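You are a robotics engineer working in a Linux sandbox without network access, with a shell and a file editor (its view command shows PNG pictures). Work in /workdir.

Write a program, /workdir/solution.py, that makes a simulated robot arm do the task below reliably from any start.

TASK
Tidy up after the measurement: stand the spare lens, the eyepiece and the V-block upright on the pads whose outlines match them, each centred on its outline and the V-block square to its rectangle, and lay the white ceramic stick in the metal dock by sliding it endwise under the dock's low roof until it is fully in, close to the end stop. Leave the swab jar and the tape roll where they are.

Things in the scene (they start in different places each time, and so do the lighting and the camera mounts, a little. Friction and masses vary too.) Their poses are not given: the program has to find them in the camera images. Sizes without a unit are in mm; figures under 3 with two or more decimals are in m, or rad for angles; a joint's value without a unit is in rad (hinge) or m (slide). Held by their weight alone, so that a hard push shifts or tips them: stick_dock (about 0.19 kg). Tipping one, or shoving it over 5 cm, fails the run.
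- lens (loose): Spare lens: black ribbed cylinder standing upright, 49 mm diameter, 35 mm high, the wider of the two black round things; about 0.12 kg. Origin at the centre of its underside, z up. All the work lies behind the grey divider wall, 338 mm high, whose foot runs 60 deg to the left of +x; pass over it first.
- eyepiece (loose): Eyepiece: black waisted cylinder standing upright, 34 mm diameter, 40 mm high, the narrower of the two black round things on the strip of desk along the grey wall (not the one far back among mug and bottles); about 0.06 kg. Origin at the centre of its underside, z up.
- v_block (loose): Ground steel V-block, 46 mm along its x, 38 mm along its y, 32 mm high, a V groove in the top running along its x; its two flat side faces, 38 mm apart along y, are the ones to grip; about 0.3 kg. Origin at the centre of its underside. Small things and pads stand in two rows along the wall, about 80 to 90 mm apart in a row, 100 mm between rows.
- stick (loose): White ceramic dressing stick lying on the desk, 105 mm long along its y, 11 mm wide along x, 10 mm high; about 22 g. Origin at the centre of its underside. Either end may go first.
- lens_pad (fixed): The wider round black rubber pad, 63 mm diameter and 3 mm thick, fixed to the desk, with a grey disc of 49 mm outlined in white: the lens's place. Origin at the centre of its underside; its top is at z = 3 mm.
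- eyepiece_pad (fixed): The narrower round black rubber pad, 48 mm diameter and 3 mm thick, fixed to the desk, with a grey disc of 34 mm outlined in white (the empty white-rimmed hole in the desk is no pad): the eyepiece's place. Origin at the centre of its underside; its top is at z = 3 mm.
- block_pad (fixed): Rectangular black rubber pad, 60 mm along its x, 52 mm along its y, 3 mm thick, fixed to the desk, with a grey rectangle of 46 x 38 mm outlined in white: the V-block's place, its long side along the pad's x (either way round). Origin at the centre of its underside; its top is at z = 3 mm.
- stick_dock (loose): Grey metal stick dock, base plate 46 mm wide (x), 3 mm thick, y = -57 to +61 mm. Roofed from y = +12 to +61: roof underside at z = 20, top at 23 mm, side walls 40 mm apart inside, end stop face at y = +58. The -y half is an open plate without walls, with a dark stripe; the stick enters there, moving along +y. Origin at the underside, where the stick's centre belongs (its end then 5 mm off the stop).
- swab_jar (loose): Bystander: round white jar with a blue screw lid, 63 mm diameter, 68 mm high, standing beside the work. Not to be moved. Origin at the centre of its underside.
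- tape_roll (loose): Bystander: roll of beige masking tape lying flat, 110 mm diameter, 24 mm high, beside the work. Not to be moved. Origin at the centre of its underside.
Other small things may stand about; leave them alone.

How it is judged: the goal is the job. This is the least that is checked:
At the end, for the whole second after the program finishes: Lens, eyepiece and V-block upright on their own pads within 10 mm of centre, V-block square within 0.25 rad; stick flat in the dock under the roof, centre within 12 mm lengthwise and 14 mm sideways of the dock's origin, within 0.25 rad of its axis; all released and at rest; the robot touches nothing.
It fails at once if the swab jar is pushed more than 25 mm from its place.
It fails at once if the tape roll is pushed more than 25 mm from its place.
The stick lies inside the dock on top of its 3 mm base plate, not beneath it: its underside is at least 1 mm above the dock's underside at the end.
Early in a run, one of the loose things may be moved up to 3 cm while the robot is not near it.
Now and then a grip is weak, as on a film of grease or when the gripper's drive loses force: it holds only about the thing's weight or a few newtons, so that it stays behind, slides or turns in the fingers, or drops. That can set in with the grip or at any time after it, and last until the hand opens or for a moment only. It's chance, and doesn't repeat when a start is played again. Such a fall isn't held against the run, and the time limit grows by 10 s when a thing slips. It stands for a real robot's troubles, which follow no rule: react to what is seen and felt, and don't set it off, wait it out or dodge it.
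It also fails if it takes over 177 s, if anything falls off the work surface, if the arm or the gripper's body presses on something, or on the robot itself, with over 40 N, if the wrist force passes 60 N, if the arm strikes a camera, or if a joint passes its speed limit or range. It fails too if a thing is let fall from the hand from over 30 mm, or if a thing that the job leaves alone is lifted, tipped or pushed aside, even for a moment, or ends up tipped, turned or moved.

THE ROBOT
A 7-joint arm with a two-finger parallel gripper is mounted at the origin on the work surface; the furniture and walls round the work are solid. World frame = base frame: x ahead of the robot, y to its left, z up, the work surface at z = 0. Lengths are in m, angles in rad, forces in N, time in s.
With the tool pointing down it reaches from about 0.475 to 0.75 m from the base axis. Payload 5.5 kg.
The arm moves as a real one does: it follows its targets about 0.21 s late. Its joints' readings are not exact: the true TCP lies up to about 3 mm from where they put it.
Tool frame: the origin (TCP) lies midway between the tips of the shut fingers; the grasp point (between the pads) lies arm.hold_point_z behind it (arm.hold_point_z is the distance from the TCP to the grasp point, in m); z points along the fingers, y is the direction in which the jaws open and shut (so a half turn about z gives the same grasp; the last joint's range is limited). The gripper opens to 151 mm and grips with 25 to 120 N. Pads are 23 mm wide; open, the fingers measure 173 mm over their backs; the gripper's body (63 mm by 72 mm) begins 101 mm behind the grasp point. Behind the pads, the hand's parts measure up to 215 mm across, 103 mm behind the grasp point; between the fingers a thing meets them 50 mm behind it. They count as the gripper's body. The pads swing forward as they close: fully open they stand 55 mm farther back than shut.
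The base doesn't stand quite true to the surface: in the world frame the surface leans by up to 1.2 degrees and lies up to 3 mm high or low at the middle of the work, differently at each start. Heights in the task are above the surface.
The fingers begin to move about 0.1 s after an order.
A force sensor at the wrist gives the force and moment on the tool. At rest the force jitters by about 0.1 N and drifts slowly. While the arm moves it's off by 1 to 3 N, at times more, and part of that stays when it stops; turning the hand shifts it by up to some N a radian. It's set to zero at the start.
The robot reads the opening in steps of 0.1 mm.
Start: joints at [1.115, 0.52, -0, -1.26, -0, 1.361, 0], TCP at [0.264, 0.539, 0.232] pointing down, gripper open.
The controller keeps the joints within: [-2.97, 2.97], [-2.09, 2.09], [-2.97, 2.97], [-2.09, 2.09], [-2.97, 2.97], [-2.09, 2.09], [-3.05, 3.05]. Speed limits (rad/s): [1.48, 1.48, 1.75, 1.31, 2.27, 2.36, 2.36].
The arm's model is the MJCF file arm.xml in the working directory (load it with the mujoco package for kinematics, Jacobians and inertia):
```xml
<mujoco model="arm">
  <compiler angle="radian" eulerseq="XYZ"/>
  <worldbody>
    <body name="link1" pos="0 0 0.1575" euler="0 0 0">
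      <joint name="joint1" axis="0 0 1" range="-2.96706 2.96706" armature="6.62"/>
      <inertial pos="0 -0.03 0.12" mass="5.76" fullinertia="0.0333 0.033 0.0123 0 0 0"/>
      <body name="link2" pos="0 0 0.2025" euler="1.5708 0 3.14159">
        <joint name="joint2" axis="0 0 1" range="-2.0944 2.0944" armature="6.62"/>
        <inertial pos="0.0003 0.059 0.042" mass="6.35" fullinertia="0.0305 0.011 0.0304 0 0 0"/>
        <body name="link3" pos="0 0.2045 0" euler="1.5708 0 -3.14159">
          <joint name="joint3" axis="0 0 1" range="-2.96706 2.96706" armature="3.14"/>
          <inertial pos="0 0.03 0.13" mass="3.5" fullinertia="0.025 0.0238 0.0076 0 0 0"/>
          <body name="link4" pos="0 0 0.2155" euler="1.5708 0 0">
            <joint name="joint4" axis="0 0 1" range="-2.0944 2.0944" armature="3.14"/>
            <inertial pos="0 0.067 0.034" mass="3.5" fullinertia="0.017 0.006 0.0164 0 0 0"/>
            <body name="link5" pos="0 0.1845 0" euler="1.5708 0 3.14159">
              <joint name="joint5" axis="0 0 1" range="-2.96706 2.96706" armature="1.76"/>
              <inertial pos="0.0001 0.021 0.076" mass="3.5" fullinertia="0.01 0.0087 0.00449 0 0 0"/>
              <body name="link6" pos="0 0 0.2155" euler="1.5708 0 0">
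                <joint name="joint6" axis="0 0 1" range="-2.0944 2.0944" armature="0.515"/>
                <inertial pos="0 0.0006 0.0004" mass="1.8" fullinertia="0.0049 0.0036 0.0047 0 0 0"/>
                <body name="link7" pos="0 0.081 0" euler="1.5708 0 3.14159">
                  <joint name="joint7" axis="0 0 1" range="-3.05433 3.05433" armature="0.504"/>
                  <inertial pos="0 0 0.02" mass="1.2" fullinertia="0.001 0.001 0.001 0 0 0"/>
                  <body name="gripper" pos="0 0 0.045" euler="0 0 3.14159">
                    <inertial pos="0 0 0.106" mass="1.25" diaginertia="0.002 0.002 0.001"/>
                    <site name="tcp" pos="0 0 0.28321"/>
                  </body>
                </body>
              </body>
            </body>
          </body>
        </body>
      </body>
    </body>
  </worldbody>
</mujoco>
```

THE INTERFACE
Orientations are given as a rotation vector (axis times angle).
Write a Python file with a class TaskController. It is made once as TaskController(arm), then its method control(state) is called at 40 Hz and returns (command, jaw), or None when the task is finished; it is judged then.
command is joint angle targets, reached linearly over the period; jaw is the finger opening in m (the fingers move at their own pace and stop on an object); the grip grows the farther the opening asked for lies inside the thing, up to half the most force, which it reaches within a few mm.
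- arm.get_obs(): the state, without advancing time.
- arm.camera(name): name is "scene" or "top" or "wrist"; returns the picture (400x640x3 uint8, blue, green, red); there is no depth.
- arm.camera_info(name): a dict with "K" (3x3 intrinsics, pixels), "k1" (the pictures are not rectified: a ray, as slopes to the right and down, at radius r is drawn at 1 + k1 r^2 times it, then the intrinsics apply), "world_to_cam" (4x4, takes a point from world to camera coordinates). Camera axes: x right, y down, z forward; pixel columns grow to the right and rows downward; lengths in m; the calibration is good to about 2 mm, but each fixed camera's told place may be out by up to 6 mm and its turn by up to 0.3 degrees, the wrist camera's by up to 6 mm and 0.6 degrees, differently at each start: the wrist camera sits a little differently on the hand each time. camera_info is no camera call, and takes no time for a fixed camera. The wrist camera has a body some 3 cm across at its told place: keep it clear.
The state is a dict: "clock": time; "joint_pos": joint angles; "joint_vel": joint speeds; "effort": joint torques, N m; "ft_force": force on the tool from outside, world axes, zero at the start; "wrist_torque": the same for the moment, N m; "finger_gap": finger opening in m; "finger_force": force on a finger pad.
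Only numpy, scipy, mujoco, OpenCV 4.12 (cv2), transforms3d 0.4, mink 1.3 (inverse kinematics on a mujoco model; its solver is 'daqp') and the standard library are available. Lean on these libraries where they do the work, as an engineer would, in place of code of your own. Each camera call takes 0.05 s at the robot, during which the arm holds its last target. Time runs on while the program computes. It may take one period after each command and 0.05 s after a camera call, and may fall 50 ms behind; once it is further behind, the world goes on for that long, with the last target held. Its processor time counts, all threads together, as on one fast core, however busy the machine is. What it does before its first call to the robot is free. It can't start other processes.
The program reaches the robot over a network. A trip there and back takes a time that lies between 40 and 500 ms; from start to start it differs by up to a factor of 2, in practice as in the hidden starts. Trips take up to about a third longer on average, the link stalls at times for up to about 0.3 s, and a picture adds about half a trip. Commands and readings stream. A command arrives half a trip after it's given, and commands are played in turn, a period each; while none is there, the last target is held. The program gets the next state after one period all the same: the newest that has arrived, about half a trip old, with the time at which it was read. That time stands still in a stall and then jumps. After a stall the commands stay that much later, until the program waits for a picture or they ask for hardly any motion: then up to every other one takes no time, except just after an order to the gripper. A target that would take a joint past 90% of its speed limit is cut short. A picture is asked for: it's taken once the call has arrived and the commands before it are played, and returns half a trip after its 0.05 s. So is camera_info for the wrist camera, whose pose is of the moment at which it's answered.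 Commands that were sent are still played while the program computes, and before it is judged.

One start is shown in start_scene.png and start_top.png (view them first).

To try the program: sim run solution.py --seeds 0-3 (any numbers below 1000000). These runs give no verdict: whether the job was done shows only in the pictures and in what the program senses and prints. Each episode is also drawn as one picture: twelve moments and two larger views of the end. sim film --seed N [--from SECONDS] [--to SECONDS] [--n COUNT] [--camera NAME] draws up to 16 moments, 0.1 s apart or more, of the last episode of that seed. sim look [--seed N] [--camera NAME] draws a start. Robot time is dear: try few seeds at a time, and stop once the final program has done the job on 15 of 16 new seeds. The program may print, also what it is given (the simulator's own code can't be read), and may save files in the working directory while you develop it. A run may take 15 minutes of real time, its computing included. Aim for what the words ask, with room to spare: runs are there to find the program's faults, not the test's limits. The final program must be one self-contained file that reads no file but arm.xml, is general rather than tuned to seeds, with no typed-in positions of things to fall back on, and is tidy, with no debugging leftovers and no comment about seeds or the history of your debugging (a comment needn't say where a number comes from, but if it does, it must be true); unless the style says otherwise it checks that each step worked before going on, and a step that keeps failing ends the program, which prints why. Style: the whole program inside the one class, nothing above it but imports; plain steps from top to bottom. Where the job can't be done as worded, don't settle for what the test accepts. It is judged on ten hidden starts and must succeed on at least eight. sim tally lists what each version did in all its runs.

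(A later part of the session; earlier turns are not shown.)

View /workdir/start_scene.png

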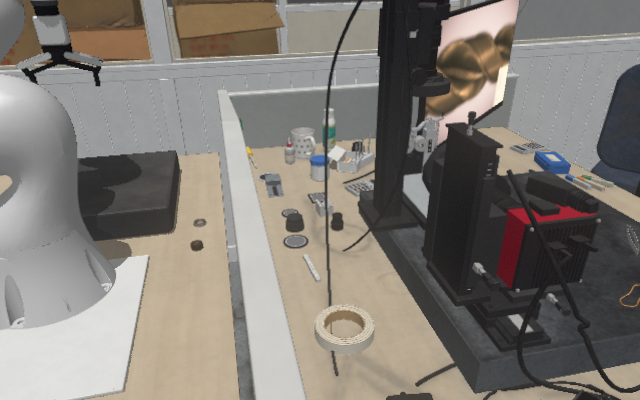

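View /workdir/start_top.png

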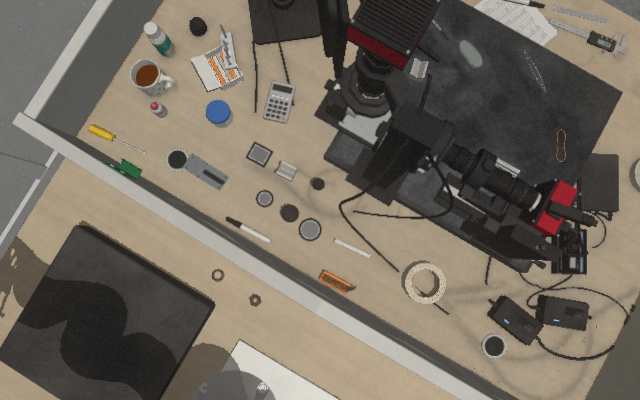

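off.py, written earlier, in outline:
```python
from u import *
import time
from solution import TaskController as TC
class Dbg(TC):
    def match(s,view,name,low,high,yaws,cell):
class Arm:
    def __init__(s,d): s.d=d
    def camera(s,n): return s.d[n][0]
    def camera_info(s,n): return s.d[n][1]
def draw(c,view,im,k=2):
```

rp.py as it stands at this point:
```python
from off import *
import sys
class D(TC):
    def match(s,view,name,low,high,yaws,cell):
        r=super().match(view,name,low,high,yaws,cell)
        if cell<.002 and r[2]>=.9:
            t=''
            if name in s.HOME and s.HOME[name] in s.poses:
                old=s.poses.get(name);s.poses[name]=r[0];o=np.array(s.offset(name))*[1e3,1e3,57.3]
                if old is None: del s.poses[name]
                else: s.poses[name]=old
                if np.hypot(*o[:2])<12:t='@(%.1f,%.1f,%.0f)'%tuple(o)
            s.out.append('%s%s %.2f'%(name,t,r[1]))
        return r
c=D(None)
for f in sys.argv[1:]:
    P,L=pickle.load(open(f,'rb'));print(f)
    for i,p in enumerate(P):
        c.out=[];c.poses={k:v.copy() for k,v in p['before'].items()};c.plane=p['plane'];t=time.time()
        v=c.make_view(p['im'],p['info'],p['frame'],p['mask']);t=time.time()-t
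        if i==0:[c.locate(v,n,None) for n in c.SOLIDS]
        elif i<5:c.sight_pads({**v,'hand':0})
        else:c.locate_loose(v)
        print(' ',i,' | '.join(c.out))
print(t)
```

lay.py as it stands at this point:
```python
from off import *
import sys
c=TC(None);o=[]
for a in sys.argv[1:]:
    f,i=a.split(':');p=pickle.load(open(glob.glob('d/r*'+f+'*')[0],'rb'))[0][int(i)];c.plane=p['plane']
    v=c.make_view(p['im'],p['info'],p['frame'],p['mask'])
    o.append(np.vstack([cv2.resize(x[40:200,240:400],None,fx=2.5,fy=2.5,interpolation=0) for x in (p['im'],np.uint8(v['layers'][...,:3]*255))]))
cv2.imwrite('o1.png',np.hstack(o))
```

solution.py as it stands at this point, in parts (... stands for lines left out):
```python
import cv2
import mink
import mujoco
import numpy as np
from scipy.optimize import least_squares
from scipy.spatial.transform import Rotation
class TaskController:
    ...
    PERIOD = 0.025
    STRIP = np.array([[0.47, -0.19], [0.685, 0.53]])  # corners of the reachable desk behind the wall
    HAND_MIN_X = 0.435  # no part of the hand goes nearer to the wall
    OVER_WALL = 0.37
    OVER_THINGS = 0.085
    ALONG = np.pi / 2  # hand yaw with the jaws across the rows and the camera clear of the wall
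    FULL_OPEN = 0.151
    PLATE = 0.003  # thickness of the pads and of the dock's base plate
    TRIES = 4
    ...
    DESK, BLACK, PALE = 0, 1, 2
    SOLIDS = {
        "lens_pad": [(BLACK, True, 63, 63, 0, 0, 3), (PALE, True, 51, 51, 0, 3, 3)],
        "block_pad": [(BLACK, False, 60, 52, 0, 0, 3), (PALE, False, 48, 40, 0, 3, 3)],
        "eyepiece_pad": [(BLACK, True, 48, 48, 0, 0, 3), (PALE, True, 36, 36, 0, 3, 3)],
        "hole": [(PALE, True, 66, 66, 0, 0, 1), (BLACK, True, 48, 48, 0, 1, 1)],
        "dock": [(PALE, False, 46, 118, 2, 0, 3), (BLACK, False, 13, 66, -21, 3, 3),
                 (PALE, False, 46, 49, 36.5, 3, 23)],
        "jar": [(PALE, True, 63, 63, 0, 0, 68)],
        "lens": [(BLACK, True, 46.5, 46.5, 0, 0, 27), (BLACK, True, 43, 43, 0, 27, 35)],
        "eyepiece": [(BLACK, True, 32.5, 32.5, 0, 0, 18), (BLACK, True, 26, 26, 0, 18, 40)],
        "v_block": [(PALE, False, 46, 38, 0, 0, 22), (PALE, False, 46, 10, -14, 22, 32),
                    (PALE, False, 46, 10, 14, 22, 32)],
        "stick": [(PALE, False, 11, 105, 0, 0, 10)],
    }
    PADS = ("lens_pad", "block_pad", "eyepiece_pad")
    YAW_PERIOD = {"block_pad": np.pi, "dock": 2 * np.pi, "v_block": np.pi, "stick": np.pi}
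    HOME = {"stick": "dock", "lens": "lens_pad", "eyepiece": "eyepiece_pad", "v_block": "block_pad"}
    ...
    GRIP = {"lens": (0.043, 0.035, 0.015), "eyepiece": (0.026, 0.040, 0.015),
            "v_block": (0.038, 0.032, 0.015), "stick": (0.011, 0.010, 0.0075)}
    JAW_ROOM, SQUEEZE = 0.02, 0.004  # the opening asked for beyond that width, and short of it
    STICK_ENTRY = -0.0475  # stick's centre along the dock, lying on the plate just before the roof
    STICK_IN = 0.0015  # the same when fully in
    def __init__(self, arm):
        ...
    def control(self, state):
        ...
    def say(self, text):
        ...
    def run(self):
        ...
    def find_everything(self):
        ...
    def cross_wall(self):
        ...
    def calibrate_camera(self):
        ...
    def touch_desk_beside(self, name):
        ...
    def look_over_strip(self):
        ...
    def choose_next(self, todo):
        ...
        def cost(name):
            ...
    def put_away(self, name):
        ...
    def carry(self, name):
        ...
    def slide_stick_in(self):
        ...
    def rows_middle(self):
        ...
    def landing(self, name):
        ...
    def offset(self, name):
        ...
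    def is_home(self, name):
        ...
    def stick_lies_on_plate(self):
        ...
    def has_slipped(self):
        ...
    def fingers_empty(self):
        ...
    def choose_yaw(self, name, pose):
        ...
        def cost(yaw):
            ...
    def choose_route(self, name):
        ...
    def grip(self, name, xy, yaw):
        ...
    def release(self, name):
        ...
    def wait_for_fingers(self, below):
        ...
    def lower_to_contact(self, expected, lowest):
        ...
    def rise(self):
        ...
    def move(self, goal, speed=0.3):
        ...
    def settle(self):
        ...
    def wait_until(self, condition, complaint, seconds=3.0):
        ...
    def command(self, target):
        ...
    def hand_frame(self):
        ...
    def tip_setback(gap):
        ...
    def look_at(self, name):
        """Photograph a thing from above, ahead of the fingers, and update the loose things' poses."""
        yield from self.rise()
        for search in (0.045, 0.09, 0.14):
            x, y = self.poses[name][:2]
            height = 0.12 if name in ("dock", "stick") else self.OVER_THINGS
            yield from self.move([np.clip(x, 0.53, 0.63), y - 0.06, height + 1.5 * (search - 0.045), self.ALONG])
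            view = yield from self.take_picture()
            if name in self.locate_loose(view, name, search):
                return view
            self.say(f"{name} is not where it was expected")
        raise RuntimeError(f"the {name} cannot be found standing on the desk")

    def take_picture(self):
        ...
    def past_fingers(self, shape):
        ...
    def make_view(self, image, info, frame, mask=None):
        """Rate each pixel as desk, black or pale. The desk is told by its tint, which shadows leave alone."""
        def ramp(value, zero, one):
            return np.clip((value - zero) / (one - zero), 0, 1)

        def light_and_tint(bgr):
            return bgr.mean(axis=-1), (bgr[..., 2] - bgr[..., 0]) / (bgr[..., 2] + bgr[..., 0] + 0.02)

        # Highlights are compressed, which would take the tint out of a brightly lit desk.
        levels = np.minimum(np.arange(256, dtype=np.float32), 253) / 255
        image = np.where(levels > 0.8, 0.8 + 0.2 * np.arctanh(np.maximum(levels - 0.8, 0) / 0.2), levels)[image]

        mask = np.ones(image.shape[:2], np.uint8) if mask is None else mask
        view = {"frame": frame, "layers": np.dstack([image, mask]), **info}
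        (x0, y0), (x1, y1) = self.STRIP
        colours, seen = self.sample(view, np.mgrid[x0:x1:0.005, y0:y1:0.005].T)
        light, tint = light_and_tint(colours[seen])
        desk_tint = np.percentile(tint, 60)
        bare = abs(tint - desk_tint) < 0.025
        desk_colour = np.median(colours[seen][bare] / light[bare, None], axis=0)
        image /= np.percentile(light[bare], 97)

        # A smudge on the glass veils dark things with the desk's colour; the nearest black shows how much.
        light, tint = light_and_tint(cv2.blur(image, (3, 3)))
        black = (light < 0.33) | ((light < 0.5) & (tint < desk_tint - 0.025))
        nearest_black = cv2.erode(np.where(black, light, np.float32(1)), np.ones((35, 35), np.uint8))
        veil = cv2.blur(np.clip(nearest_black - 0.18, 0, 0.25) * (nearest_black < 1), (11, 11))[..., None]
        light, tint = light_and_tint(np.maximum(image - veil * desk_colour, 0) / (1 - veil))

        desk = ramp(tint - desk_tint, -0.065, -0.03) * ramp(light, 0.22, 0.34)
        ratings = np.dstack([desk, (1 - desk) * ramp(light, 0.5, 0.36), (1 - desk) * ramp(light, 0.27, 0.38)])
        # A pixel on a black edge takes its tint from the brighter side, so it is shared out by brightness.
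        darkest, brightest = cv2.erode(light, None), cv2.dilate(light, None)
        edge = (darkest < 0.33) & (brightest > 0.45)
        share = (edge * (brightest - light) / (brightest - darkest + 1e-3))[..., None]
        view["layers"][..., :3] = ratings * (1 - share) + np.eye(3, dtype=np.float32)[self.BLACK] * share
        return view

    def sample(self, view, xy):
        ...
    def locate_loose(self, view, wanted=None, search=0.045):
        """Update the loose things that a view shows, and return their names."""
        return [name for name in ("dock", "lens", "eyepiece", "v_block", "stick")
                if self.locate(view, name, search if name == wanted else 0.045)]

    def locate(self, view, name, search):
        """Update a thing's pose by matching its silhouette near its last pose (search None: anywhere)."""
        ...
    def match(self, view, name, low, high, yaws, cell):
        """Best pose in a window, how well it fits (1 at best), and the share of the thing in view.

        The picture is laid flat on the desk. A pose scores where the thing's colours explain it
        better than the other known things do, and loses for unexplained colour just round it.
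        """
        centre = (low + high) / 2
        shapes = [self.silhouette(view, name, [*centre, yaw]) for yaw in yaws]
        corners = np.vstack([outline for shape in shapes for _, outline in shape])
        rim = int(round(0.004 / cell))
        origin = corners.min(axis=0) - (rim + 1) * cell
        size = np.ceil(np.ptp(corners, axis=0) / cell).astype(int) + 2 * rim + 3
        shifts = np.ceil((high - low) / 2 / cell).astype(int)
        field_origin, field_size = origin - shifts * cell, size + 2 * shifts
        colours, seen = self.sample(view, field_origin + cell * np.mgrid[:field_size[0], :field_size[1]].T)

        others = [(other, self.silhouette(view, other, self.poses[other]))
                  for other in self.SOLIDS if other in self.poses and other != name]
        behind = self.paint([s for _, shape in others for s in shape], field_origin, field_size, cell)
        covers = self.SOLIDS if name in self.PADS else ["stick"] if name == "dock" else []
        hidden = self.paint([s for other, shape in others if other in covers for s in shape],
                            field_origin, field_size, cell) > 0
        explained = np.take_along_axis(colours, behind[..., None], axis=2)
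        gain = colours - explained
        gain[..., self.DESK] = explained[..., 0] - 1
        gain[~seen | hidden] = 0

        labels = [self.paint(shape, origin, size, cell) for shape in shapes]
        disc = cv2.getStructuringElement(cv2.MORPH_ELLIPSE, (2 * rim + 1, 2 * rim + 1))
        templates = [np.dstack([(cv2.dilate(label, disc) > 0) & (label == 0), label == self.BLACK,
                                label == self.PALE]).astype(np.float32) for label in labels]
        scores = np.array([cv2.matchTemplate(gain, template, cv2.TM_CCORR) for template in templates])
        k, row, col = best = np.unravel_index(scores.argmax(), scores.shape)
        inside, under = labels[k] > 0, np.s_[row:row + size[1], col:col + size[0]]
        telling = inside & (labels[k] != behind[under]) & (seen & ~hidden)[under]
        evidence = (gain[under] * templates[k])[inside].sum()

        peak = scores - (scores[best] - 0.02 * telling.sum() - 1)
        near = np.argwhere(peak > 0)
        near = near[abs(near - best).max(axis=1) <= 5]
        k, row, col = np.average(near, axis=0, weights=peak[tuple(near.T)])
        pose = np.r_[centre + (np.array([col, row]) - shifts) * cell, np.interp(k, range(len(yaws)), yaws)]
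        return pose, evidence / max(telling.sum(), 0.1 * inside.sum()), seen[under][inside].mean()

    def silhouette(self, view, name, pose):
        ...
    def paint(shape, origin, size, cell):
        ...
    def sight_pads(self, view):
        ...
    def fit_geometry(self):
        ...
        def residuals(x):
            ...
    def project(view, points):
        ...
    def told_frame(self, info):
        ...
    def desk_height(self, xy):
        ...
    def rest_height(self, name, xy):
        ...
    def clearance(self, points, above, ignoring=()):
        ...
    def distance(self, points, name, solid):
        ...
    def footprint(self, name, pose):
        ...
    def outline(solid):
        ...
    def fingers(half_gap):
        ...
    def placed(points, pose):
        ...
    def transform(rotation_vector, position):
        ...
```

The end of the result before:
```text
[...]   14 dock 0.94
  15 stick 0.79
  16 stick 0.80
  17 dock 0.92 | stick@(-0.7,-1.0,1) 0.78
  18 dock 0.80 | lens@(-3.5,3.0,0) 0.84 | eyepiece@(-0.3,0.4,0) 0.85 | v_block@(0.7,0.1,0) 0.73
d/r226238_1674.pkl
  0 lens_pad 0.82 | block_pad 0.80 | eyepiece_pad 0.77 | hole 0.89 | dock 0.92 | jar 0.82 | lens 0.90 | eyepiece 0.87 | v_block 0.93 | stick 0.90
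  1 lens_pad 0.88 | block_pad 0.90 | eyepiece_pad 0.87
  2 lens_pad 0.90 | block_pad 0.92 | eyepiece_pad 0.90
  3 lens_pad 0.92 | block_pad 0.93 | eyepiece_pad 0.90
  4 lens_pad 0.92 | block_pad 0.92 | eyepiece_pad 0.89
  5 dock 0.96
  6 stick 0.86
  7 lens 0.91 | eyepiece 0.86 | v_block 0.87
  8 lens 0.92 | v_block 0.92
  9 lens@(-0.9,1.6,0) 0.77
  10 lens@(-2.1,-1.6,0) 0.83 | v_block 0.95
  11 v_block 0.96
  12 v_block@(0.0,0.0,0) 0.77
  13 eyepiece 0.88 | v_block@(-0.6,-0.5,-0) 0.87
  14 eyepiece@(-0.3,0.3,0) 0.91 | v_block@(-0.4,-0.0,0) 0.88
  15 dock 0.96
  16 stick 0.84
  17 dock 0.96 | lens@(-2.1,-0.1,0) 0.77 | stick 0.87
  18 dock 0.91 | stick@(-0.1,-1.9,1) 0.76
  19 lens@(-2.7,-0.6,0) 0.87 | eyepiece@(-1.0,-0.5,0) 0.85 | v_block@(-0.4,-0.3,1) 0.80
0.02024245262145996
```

```bash
cd /workdir; sed -i 's/x\[40:200,240:400\],None,fx=2.5,fy=2.5/x[20:240,200:420],None,fx=1.8,fy=1.8/' lay.py; python lay.py 1673:11 1676:18 1676:11 1672:17
```

View /workdir/o1.png

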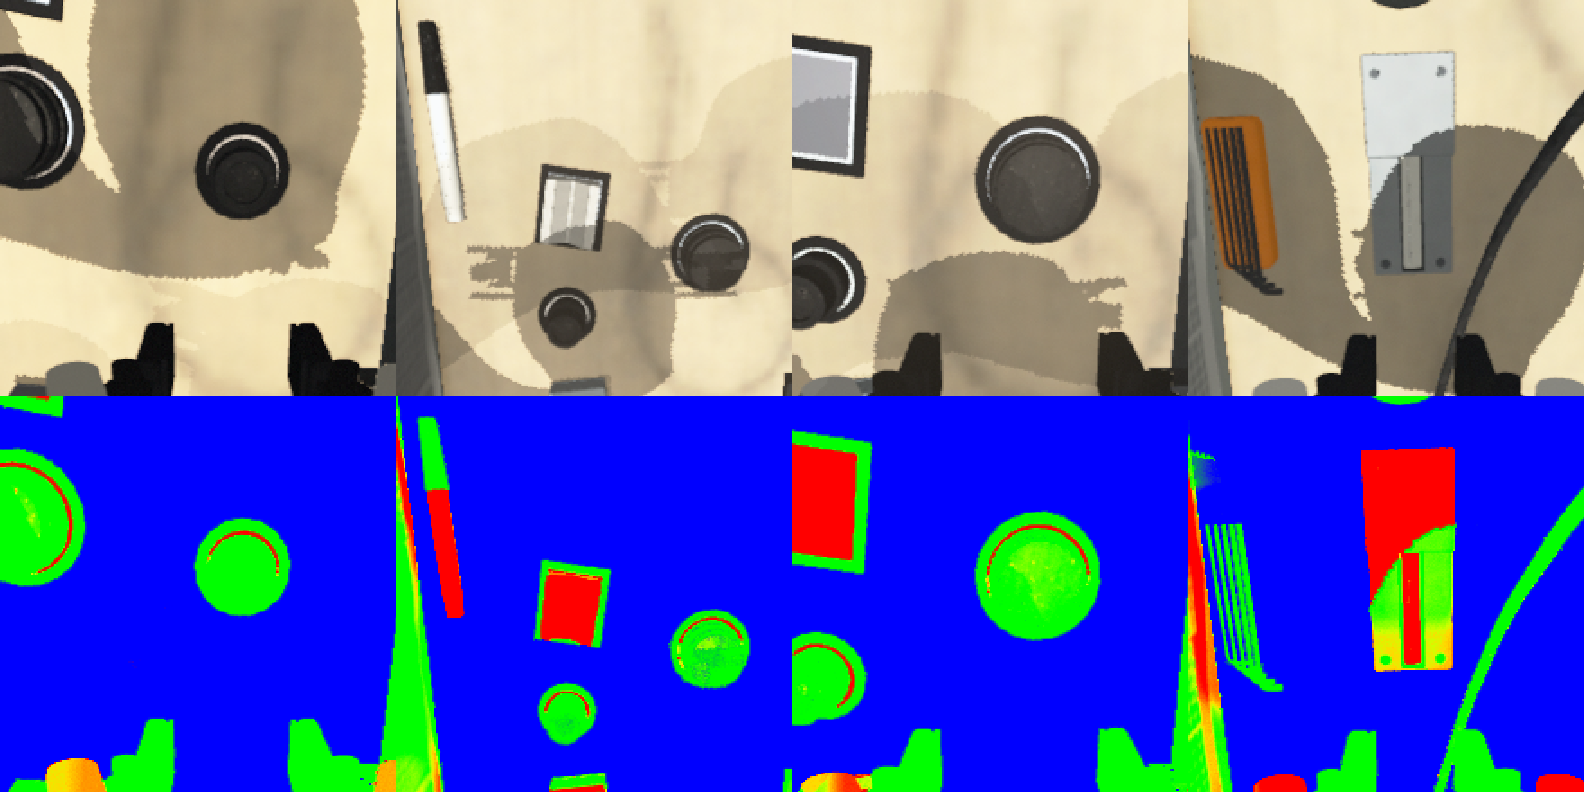

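```bash
cd /workdir; python - <<'E'
s=open('solution.py').read()
def rep(a,b):
    global s
    assert s.count(a)==1,a
    s=s.replace(a,b)
rep('''        black = (light < 0.33) | ((light < 0.5) & (tint < desk_tint - 0.025))
''','''        veiled = (light < 0.5) & (abs(tint - (desk_tint - 0.05)) < 0.028)
        black = (light < 0.33) | (cv2.morphologyEx(veiled.astype(np.uint8), cv2.MORPH_OPEN, None) > 0)
''')
open('solution.py','w').write(s)
E
cat > a11.py <<'E'
from off import *
c=Dbg(None);c.out=[];o=[]
for f,i in (('1673',11),('1676',18),('1676',11),('1674',19)):
    p=pickle.load(open(glob.glob('d/r*'+f+'*')[0],'rb'))[0][i];c.plane=p['plane'];c.poses={k:v.copy() for k,v in p['before'].items()}
    v=c.make_view(p['im'],p['info'],p['frame'],p['mask'])
    h=c.poses['lens_pad'];print(h,c.match(v,'lens',h[:2]-.045,h[:2]+.045,np.zeros(1),.002),c.match(v,'lens',h[:2]-.012,h[:2]+.012,np.zeros(1),.0007))
    c.poses['lens']=h.copy();x,y=c.project(v,np.r_[h[:2],.02]).astype(int)
    o.append(cv2.copyMakeBorder(draw(c,v,(255*(p['im']/255)**.5).astype(np.uint8),4),200,200,200,200,0)[y*4:y*4+400,x*4:x*4+400])
cv2.imwrite('o1.png',np.hstack(o))
E
python a11.py
```

View /workdir/o1.png

```text
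[0.528  0.1501 0.    ] (array([0.5352, 0.1504, 0.    ]), np.float64(0.9351303368283991), np.float64(1.0)) (array([0.5314, 0.1494, 0.    ]), np.float64(0.9498387759307724), np.float64(1.0))
[0.6407 0.1254 0.    ] (array([0.6369, 0.129 , 0.    ]), np.float64(0.8280786449561814), np.float64(1.0)) (array([0.6377, 0.1273, 0.    ]), np.float64(0.8560052296471974), np.float64(1.0))
[0.6407 0.1254 0.    ] (array([0.6394, 0.1274, 0.    ]), np.float64(0.8013946291000124), np.float64(1.0)) (array([0.6393, 0.128 , 0.    ]), np.float64(0.7789493145005355), np.float64(1.0))
[0.6383 0.2949 0.    ] (array([0.6351, 0.2949, 0.    ]), np.float64(0.8371001171464679), np.float64(1.0)) (array([0.6355, 0.2943, 0.    ]), np.float64(0.8375021602069032), np.float64(1.0))
```

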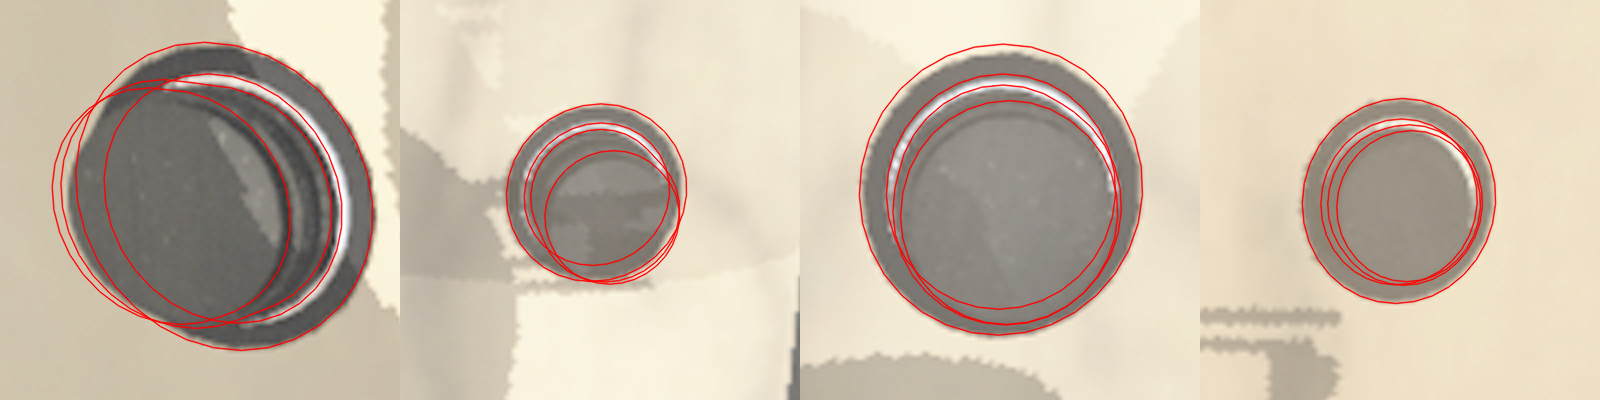

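```bash
cd /workdir; cat > a12.py <<'E'
from off import *
c=TC(None)
for f in ('1673','1676','1674','1672'):
  P,L=pickle.load(open(glob.glob('d/r*'+f+'*')[0],'rb'));print(f,P[5]['plane'],P[6]['plane'],P[7]['plane'])
  for i,p in enumerate(P):
    if i<7:continue
    c.plane=p['plane'];c.poses={k:v.copy() for k,v in p['before'].items()}
    v=c.make_view(p['im'],p['info'],p['frame'],p['mask']);o=[]
    for n in c.PADS:
        h=c.poses[n].copy()
        if c.locate(v,n,.01):o.append('%s rel%s err%s'%(n[:3],np.round((h[:2]-p['frame'][:2,3])*1e3),np.round((c.poses[n]-h)[:2]*1e3,1)))
    if o:print('  ',i,'z%.2f'%p['frame'][2,3],' | '.join(o))
E
python a12.py
```

```text
1673 [-0.0007 -0.0098  0.0105] [ 0.0027 -0.008   0.0164] [ 0.0029 -0.0083  0.0156]
   7 z0.47 len rel[ -46. -146.] err[-0.6  0. ] | blo rel[-42. -68.] err[-0.6  0.1] | eye rel[  62. -169.] err[-0.5  0.2]
   8 z0.31 blo rel[-90. -13.] err[0.9 0. ] | eye rel[  13. -114.] err[ 1.1 -0. ]
   9 z0.31 len rel[  3. -34.] err[ 1.  -0.7] | eye rel[111. -57.] err[ 0.8 -0.5]
   10 z0.31 eye rel[111.  17.] err[ 1.1 -0.9]
   11 z0.31 len rel[-97. -12.] err[1.3 0. ] | eye rel[ 11. -34.] err[1.3 0. ]
   13 z0.31 eye rel[  11. -196.] err[0.7 0. ]
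   14 z0.31 len rel[   1. -112.] err[ 0.4 -0.5] | blo rel[  5. -34.] err[ 0.7 -0.7]
   15 z0.38 len rel[   1. -112.] err[ 0.  -0.2] | blo rel[  5. -34.] err[ 0.  -0.7]
   16 z0.45 len rel[   1. -112.] err[-0.4 -0. ] | blo rel[  5. -34.] err[-0.5 -0.6]
1676 [ 0.0001 -0.009  -0.0032] [ 0.0028 -0.0093  0.0015] [ 0.0049 -0.0078 -0.0078]
   7 z0.47 len rel[  60. -176.] err[-0.5  0.1] | blo rel[ -48. -141.] err[-0.6 -0.1] | eye rel[ -54. -227.] err[-0.5 -0.3]
   9 z0.31 len rel[115.  14.] err[-1.1 -1.1] | eye rel[  1. -36.] err[-0.7 -0.7]
   10 z0.31 blo rel[   7. -123.] err[0.  0.3]
   11 z0.31 len rel[ 15. -36.] err[ 0.  -1.3] | blo rel[-93.  -1.] err[ 0.2 -1.2]
   13 z0.31 len rel[112. -72.] err[-0.5 -0.5] | blo rel[  4. -36.] err[ 0.  -0.5] | eye rel[  -2. -122.] err[-0.3 -0.4]
   18 z0.47 len rel[  78. -112.] err[-1.1  0. ] | blo rel[-29. -76.] err[-1.1 -0.1] | eye rel[ -35. -162.] err[-0.9 -0.4]
1674 [ 0.0014 -0.0131 -0.0059] [ 0.0015 -0.0131 -0.0059] [ 0.0019 -0.0128 -0.0074]
   7 z0.46 len rel[58. -5.] err[-1.   0.4] | blo rel[  51. -173.] err[-0.8  0.5] | eye rel[ -55. -154.] err[-0.6  0.2]
   8 z0.31 blo rel[   1. -103.] err[ 0.4 -0.4] | eye rel[-104.  -84.] err[ 0.2 -0.5]
   9 z0.31 len rel[  9. -40.] err[0.7 0. ]
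   10 z0.31 len rel[104.  25.] err[0.7 0.4] | eye rel[  -9. -123.] err[0.4 0.1]
   12 z0.31 blo rel[  1. -40.] err[ 0.  -0.3] | eye rel[-104.  -21.] err[ 0.  -0.3]
   13 z0.31 blo rel[101.  15.] err[-0.  0.] | eye rel[-4. 33.] err[0. 0.]
   14 z0.31 blo rel[101. -59.] err[0. 0.] | eye rel[ -4. -40.] err[0.2 0. ]
   17 z0.34 len rel[109. -87.] err[0.3 0.1]
   19 z0.46 len rel[ 41. -15.] err[-0.4  0.1] | blo rel[  34. -182.] err[-0.7  0. ] | eye rel[ -72. -164.] err[-0.4 -0. ]
1672 [0.0006 0.0124 0.0125] [0.0013 0.0123 0.0132] [0.0007 0.0113 0.0154]
   7 z0.46 len rel[ -46. -226.] err[-0.7  0.1] | blo rel[-56. -63.] err[-0.5  0.3] | eye rel[ 55. -90.] err[-0.6  0.1]
   8 z0.31 eye rel[104.  19.] err[0.7 0.2]
   9 z0.31 blo rel[-106.  -11.] err[0.2 0.3] | eye rel[  4. -38.] err[0.4 0. ]
   10 z0.31 len rel[-80. -72.] err[0.3 0.3]
   11 z0.31 len rel[  2. -38.] err[0.7 0.7]
   12 z0.31 eye rel[   4. -128.] err[ 0.2 -0.3]
   13 z0.31 blo rel[ -7. -38.] err[0.7 0. ] | eye rel[104. -64.] err[0.7 0. ]
   18 z0.46 len rel[ -28. -217.] err[-0.6  0.5] | blo rel[-37. -55.] err[-0.3  0.4] | eye rel[ 74. -82.] err[-0.7  0. ]
```

```bash
cd /workdir; python - <<'E'
s=open('solution.py').read()
def rep(a,b):
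    global s
    assert s.count(a)==1,a
    s=s.replace(a,b)
rep('''and return their names."""
''','''and return their names."""
        # A part on its pad shows little of itself, so the pad is measured afresh in the same picture.
        for name, home in self.HOME.items():
            if home in self.PADS and np.hypot(*self.offset(name)[:2]) < 0.015:
                self.locate(view, home, 0.004)
''')
rep('''        gain = colours - explained
''','''        gain = colours - explained - 0.5 * (1 - colours)
''')
rep('''        evidence = (gain[under] * templates[k])[inside].sum()
''','''        evidence = ((colours - explained)[under] * templates[k])[telling].sum()
''')
rep('''better than the other known things do, and loses for unexplained colour just round it.''','''better than the other known things do, and loses for wrong colour in it or just round it.''')
open('solution.py','w').write(s)
E
python rp.py d/r224962_1394.pkl d/r2262* d/r2250* | sed 's/_pad/P/g' | grep -E "@|^d|^  [0-2] |0\.[0-6]"
```

```text
d/r224962_1394.pkl
  0 lensP 0.79 | blockP 0.79 | eyepieceP 0.73 | hole 0.89 | dock 0.92 | jar 0.86 | lens 0.90 | eyepiece 0.87 | v_block 0.92 | stick 0.87
  1 lensP 0.66 | blockP 0.65 | eyepieceP 0.30
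  2 lensP 0.90 | blockP 0.93 | eyepieceP 0.91
d/r226214_1673.pkl
  0 lensP 0.80 | blockP 0.80 | eyepieceP 0.75 | hole 0.89 | dock 0.92 | jar 0.74 | lens 0.87 | eyepiece 0.84 | v_block 0.87 | stick 0.82
  1 lensP 0.87 | blockP 0.87 | eyepieceP 0.85
  2 lensP 0.91 | blockP 0.90 | eyepieceP 0.88
  9 lensP 0.81 | lens@(-0.9,1.3,0) 0.97 | eyepiece 0.94
  11 lensP 0.69 | eyepieceP 0.81 | lens@(1.2,-0.4,0) 0.94 | eyepiece@(-0.6,0.3,0) 0.97
  14 lensP 0.73 | blockP 0.77 | lens@(0.0,1.3,0) 0.91 | v_block@(0.7,0.1,0) 0.58
  15 lensP 0.72 | blockP 0.78 | lens@(-0.3,0.8,0) 0.86 | v_block@(1.4,0.2,0) 0.40
  16 lensP 0.70 | blockP 0.77 | lens@(-0.7,1.4,0) 0.82 | v_block@(1.4,0.4,-0) 0.14
d/r226225_1672.pkl
  0 lensP 0.81 | blockP 0.80 | eyepieceP 0.72 | hole 0.88 | dock 0.92 | jar 0.87 | lens 0.88 | eyepiece 0.79 | v_block 0.85 | stick 0.74
  1 lensP 0.88 | blockP 0.88 | eyepieceP 0.89
  2 lensP 0.91 | blockP 0.91 | eyepieceP 0.93
  9 eyepieceP 0.84 | eyepiece@(0.3,0.4,0) 0.98
  11 lensP 0.82 | dock 0.89 | lens@(-0.0,0.1,0) 0.91
  12 eyepieceP 0.84 | eyepiece@(0.2,-0.6,0) 0.97 | v_block 0.98
  13 eyepieceP 0.78 | blockP 0.84 | eyepiece@(0.4,-0.3,0) 0.95 | v_block@(-0.1,0.7,0) 0.79
  17 dock 0.92 | stick@(-0.2,2.4,-1) 0.76
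  18 lensP 0.69 | eyepieceP 0.77 | blockP 0.66 | lens@(0.2,-0.1,0) 0.83 | eyepiece@(0.6,-0.1,0) 0.95 | v_block@(-0.3,1.7,2) 0.69
d/r226237_1676.pkl
  0 lensP 0.82 | blockP 0.80 | eyepieceP 0.77 | hole 0.89 | dock 0.93 | jar 0.76 | lens 0.88 | eyepiece 0.82 | v_block 0.84 | stick 0.82
  1 lensP 0.89 | blockP 0.89 | eyepieceP 0.86
  2 lensP 0.92 | blockP 0.92 | eyepieceP 0.91
  9 eyepieceP 0.77 | eyepiece@(0.7,1.2,0) 0.96
  11 lensP 0.75 | lens@(-1.2,1.8,0) 0.86
  13 lensP 0.70 | eyepieceP 0.82 | blockP 0.73 | lens@(-2.3,1.1,0) 0.79 | eyepiece@(0.8,1.2,0) 0.90 | v_block@(1.3,0.2,0) 0.59
  17 dock 0.92 | stick@(-0.6,2.8,0) 0.89
  18 lensP 0.68 | eyepieceP 0.72 | blockP 0.71 | dock 0.91 | lens@(-1.8,1.1,0) 0.86 | eyepiece@(0.5,0.9,0) 0.86 | v_block@(0.9,-1.0,-0) 0.68
d/r226238_1674.pkl
  0 lensP 0.79 | blockP 0.79 | eyepieceP 0.73 | hole 0.89 | dock 0.92 | jar 0.86 | lens 0.90 | eyepiece 0.87 | v_block 0.92 | stick 0.87
  1 lensP 0.63 | blockP 0.65 | eyepieceP 0.30
  2 lensP 0.90 | blockP 0.92 | eyepieceP 0.90
  9 lensP 0.75 | lens@(-1.4,0.2,0) 0.83
  10 lensP 0.57 | lens@(-2.8,-1.9,0) 0.82 | v_block 0.95
  12 blockP 0.79 | v_block@(-0.3,0.1,0) 0.77
  13 blockP 0.86 | eyepiece 0.88 | v_block@(-0.5,-0.6,-0) 0.87
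  14 eyepieceP 0.70 | blockP 0.84 | eyepiece@(-0.4,0.1,0) 0.91 | v_block@(-0.5,-0.2,0) 0.88
  17 lensP 0.63 | dock 0.96 | lens@(-2.4,-0.0,0) 0.77 | stick 0.87
  18 dock 0.96 | stick@(0.1,-0.2,-0) 0.97
  19 lensP 0.75 | eyepieceP 0.69 | blockP 0.65 | lens@(-2.7,-0.7,0) 0.85 | eyepiece@(-0.6,-0.5,0) 0.86 | v_block@(-0.5,0.5,2) 0.82
d/r225043_1393.pkl
  0 lensP 0.79 | blockP 0.79 | eyepieceP 0.77 | hole 0.89 | dock 0.94 | jar 0.91 | lens 0.91 | eyepiece 0.88 | v_block 0.91 | stick 0.83
  1 lensP 0.89 | blockP 0.89 | eyepieceP 0.91
  2 lensP 0.93 | blockP 0.93 | eyepieceP 0.94
  9 lensP 0.80 | lens@(-0.5,0.2,0) 0.93
  11 eyepieceP 0.78 | eyepiece@(0.5,0.2,0) 0.97
  15 dock 0.95 | stick@(-0.4,1.2,1) 0.97
  17 lensP 0.72 | eyepieceP 0.87 | blockP 0.79 | lens@(1.2,-1.0,0) 0.90 | eyepiece@(-0.1,0.4,0) 0.95 | v_block@(0.4,-0.7,0) 0.75
  18 lensP 0.71 | eyepieceP 0.76 | blockP 0.68 | lens@(0.6,-0.4,0) 0.84 | eyepiece@(0.4,0.0,0) 0.93 | v_block@(0.8,-0.4,-1) 0.74
  19 lensP 0.74 | blockP 0.78 | lens@(-0.6,-0.0,0) 0.92 | v_block@(-0.2,-1.4,-0) 0.91
  20 lensP 0.73 | eyepieceP 0.77 | blockP 0.71 | lens@(0.7,-0.3,0) 0.85 | eyepiece@(0.3,-0.1,0) 0.93 | v_block@(0.4,-0.8,0) 0.82
  21 lensP 0.74 | blockP 0.79 | lens@(-0.6,-0.1,0) 0.90 | v_block@(-0.3,-1.4,-0) 0.93
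  22 lensP 0.73 | eyepieceP 0.77 | blockP 0.71 | lens@(0.6,-0.3,0) 0.85 | eyepiece@(0.4,-0.0,0) 0.93 | v_block@(0.4,-0.8,0) 0.82
  23 lensP 0.74 | blockP 0.78 | lens@(-0.6,-0.1,0) 0.91 | v_block@(-0.2,-1.3,-1) 0.90
d/r225045_1395.pkl
  0 lensP 0.82 | blockP 0.80 | eyepieceP 0.73 | hole 0.88 | dock 0.93 | jar 0.77 | lens 0.88 | eyepiece 0.79 | v_block 0.93 | stick 0.78
  1 lensP 0.89 | blockP 0.88 | eyepieceP 0.85
  2 lensP 0.93 | blockP 0.91 | eyepieceP 0.89
  9 eyepieceP 0.77 | lens 0.95 | eyepiece@(0.3,0.3,0) 0.97
  11 eyepieceP 0.72 | blockP 0.76 | eyepiece@(0.3,0.5,0) 0.96 | v_block@(0.0,0.0,-0) 0.71
  13 lensP 0.80 | blockP 0.83 | lens@(-1.3,0.4,0) 0.90 | v_block@(0.0,0.0,-0) 0.87
  17 dock 0.95 | stick@(1.0,1.2,-2) 0.89
  18 lensP 0.68 | eyepieceP 0.68 | blockP 0.57 | lens@(-1.2,-0.1,0) 0.88 | eyepiece@(-0.3,0.1,0) 0.94 | v_block@(0.4,-1.7,-0) 0.82
0.020737886428833008
```

```bash
cd /workdir; cat > sm.py <<'E'
from off import *
T=[]
for f in sorted(glob.glob('d/p*')):
    d=pickle.load(open(f,'rb'));T.append(d['top'])
for im,info in T:
    ref=None;row=[]
    for a in (0,.15,.25,.33):
        c=Dbg(None);c.out=[];x=im.astype(np.float32)
        x=(1-a)*cv2.GaussianBlur(x,(0,0),.01+a*2)+a*cv2.GaussianBlur(x,(0,0),25)
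        v=c.make_view(np.uint8(x),info,c.told_frame(info));miss=[n for n in c.SOLIDS if not c.locate(v,n,None)]
        ref=ref or c.poses
        row.append((a,miss,[n for n in c.poses if np.linalg.norm((c.poses[n]-ref[n])[:2])>.006],min(o.split(' m')[1][:4] for o in c.out)))
    print(row)
E
python sm.py; python - <<'E'
s=open('solution.py').read()
def rep(a,b):
    global s
    assert s.count(a)==1,a
    s=s.replace(a,b)
rep('''        light, tint = light_and_tint(cv2.blur(image, (3, 3)))
        veiled = (light < 0.5) & (abs(tint - (desk_tint - 0.05)) < 0.028)
        black = (light < 0.33) | (cv2.morphologyEx(veiled.astype(np.uint8), cv2.MORPH_OPEN, None) > 0)
''','''        light, tint = light_and_tint(cv2.GaussianBlur(image, (3, 3), 0.5))
        valley = light < cv2.erode(light, np.ones((5, 5), np.uint8)) + 0.01
        black = (light < 0.33) | (valley & (light < 0.52) & (abs(tint - (desk_tint - 0.052)) < 0.025))
''')
rep('''            height = 0.12 if name in ("dock", "stick") else self.OVER_THINGS
            yield from self.move([np.clip(x, 0.53, 0.63), y - 0.06, height + 1.5 * (search - 0.045), self.ALONG])
''','''            if name in ("dock", "stick"):
                spot = np.array([x, y - 0.06, 0.12])
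            else:  # from a little aside, so that a part's top stands out against its pad
                spot = np.array([x + np.copysign(0.045, self.STRIP[:, 0].mean() - x), y - 0.055, self.OVER_THINGS])
            yield from self.move([np.clip(spot[0], 0.53, 0.63), spot[1], spot[2] + search - 0.045, self.ALONG])
''')
open('solution.py','w').write(s)
E
python sm.py; python rp.py d/r224962_1394.pkl d/r2262* d/r2250* | sed 's/_pad/P/g' | grep -E "^d|0\.[0-5]|dock 0.[67]"
```

```text
[(0, [], [], '0.72'), (0.15, [], [], '0.66'), (0.25, ['lens'], ['block_pad', 'eyepiece_pad', 'v_block'], '0.23'), (0.33, ['lens'], ['lens_pad', 'block_pad', 'eyepiece_pad', 'v_block'], '0.17')]
[(0, [], [], '0.73'), (0.15, [], [], '0.65'), (0.25, [], ['eyepiece_pad'], '0.51'), (0.33, [], ['lens_pad', 'block_pad', 'eyepiece_pad', 'v_block', 'stick'], '0.52')]
[(0, [], [], '0.72'), (0.15, [], [], '0.65'), (0.25, [], [], '0.37'), (0.33, [], ['lens_pad', 'block_pad', 'eyepiece_pad', 'v_block', 'stick'], '0.49')]
[(0, [], [], '0.77'), (0.15, [], [], '0.60'), (0.25, [], ['block_pad', 'eyepiece_pad'], '0.55'), (0.33, [], ['block_pad', 'eyepiece_pad', 'v_block', 'stick'], '0.50')]
[(0, [], [], '0.74'), (0.15, [], [], '0.72'), (0.25, [], [], '0.48'), (0.33, [], ['block_pad', 'eyepiece_pad', 'v_block'], '0.45')]
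[(0, [], [], '0.76'), (0.15, [], [], '0.69'), (0.25, [], ['eyepiece_pad'], '0.50'), (0.33, [], ['eyepiece_pad'], '0.45')]
[(0, [], [], '0.77'), (0.15, [], [], '0.64'), (0.25, [], [], '0.56'), (0.33, ['lens'], ['lens_pad', 'block_pad', 'eyepiece_pad', 'v_block'], '-0.1')]
[(0, [], [], '0.76'), (0.15, [], [], '0.76'), (0.25, [], ['eyepiece_pad'], '0.41'), (0.33, [], ['lens_pad', 'block_pad', 'eyepiece_pad', 'v_block'], '0.38')]
[(0, [], [], '0.74'), (0.15, [], [], '0.70'), (0.25, [], ['eyepiece_pad'], '0.51'), (0.33, [], ['lens_pad', 'block_pad', 'eyepiece_pad', 'v_block'], '0.53')]
[(0, [], [], '0.78'), (0.15, [], [], '0.78'), (0.25, [], [], '0.60'), (0.33, [], ['block_pad', 'eyepiece_pad', 'v_block'], '0.38')]
[(0, [], [], '0.76'), (0.15, [], [], '0.75'), (0.25, [], [], '0.66'), (0.33, ['lens'], ['block_pad', 'eyepiece_pad', 'v_block'], '0.34')]
[(0, [], [], '0.78'), (0.15, [], [], '0.73'), (0.25, [], [], '0.73'), (0.33, ['lens'], ['eyepiece_pad'], '0.26')]
d/r224962_1394.pkl
d/r226214_1673.pkl
  11 lensP 0.69 | eyepieceP 0.81 | lens@(1.2,-0.4,0) 0.94 | eyepiece@(-0.6,0.3,0) 0.97
  14 lensP 0.73 | blockP 0.77 | lens@(0.0,1.3,0) 0.91 | v_block@(0.7,0.1,0) 0.58
  15 lensP 0.72 | blockP 0.78 | lens@(-0.3,0.9,0) 0.86 | v_block@(1.4,0.2,0) 0.40
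  16 lensP 0.70 | blockP 0.77 | lens@(-0.7,1.5,0) 0.82 | v_block@(1.4,0.4,-0) 0.14
d/r226225_1672.pkl
  9 eyepieceP 0.84 | eyepiece@(0.3,0.4,0) 0.98
  11 lensP 0.82 | dock 0.91 | lens@(-0.0,0.1,0) 0.91
  12 eyepieceP 0.84 | eyepiece@(0.2,-0.6,0) 0.97 | v_block 0.96
  13 eyepieceP 0.78 | blockP 0.84 | eyepiece@(0.4,-0.3,0) 0.95 | v_block@(-0.1,0.7,0) 0.79
  17 dock 0.87 | stick@(-0.2,-0.2,-0) 0.72
  18 lensP 0.69 | eyepieceP 0.77 | blockP 0.66 | lens@(0.2,-0.1,0) 0.83 | eyepiece@(0.6,-0.1,0) 0.95 | v_block@(-0.2,1.7,2) 0.67
d/r226237_1676.pkl
  13 lensP 0.68 | eyepieceP 0.82 | blockP 0.72 | lens@(-2.3,1.1,0) 0.77 | eyepiece@(0.8,1.2,0) 0.90 | v_block@(1.2,0.2,0) 0.61
  18 lensP 0.68 | eyepieceP 0.72 | blockP 0.71 | dock 0.83 | lens@(-1.8,1.0,0) 0.84 | eyepiece@(0.5,0.9,0) 0.86 | v_block@(0.9,-1.0,-0) 0.70
d/r226238_1674.pkl
  9 lensP 0.72 | lens@(-1.4,0.1,0) 0.76
  10 lensP 0.54 | lens@(-2.7,-1.9,0) 0.79 | v_block 0.95
  12 blockP 0.80 | v_block@(-0.4,0.1,0) 0.76
  13 blockP 0.85 | eyepiece 0.86 | v_block@(-0.5,-0.6,-0) 0.87
  14 eyepieceP 0.67 | blockP 0.84 | eyepiece@(-0.3,0.1,0) 0.88 | v_block@(-0.5,-0.2,0) 0.87
  17 lensP 0.60 | dock 0.96 | lens@(-2.4,-0.0,0) 0.74 | stick 0.88
  18 dock 0.94 | stick@(-0.1,-1.2,0) 0.83
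  19 lensP 0.77 | eyepieceP 0.69 | blockP 0.75 | lens@(-2.7,-0.7,0) 0.92 | eyepiece@(-0.6,-0.5,0) 0.84 | v_block@(-0.6,0.0,1) 0.82
d/r225043_1393.pkl
  9 lensP 0.80 | lens@(-0.5,0.2,0) 0.87
  11 eyepieceP 0.78 | eyepiece@(0.4,0.2,0) 0.97
  15 dock 0.95 | stick@(-0.2,1.0,1) 0.96
  17 lensP 0.72 | eyepieceP 0.87 | blockP 0.79 | lens@(1.2,-1.0,0) 0.90 | eyepiece@(-0.1,0.4,0) 0.95 | v_block@(0.3,-0.7,-0) 0.75
  18 lensP 0.71 | eyepieceP 0.76 | blockP 0.69 | lens@(0.6,-0.4,0) 0.83 | eyepiece@(0.4,0.0,0) 0.93 | v_block@(0.9,-0.4,-1) 0.75
  19 lensP 0.74 | blockP 0.80 | lens@(-0.6,-0.0,0) 0.87 | v_block@(-0.2,-1.4,-0) 0.91
  20 lensP 0.73 | eyepieceP 0.77 | blockP 0.71 | lens@(0.7,-0.3,0) 0.83 | eyepiece@(0.3,-0.1,0) 0.93 | v_block@(0.4,-0.9,-0) 0.80
  21 lensP 0.74 | blockP 0.80 | lens@(-0.6,-0.1,0) 0.87 | v_block@(-0.3,-1.4,-1) 0.91
  22 lensP 0.73 | eyepieceP 0.77 | blockP 0.71 | lens@(0.6,-0.3,0) 0.84 | eyepiece@(0.4,-0.0,0) 0.93 | v_block@(0.5,-0.8,-0) 0.79
  23 lensP 0.74 | blockP 0.80 | lens@(-0.6,-0.1,0) 0.87 | v_block@(-0.3,-1.3,-1) 0.92
d/r225045_1395.pkl
  9 eyepieceP 0.77 | lens 0.95 | eyepiece@(0.3,0.3,0) 0.97
  11 eyepieceP 0.72 | blockP 0.76 | eyepiece@(0.3,0.5,0) 0.96 | v_block@(0.0,0.0,-0) 0.71
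  13 lensP 0.80 | blockP 0.83 | lens@(-1.3,0.4,0) 0.88 | v_block@(0.0,0.0,-0) 0.87
  18 lensP 0.68 | eyepieceP 0.68 | blockP 0.63 | lens@(-1.2,-0.1,0) 0.88 | eyepiece@(-0.3,0.1,0) 0.94 | v_block@(0.5,-0.7,1) 0.81
0.02050638198852539
```

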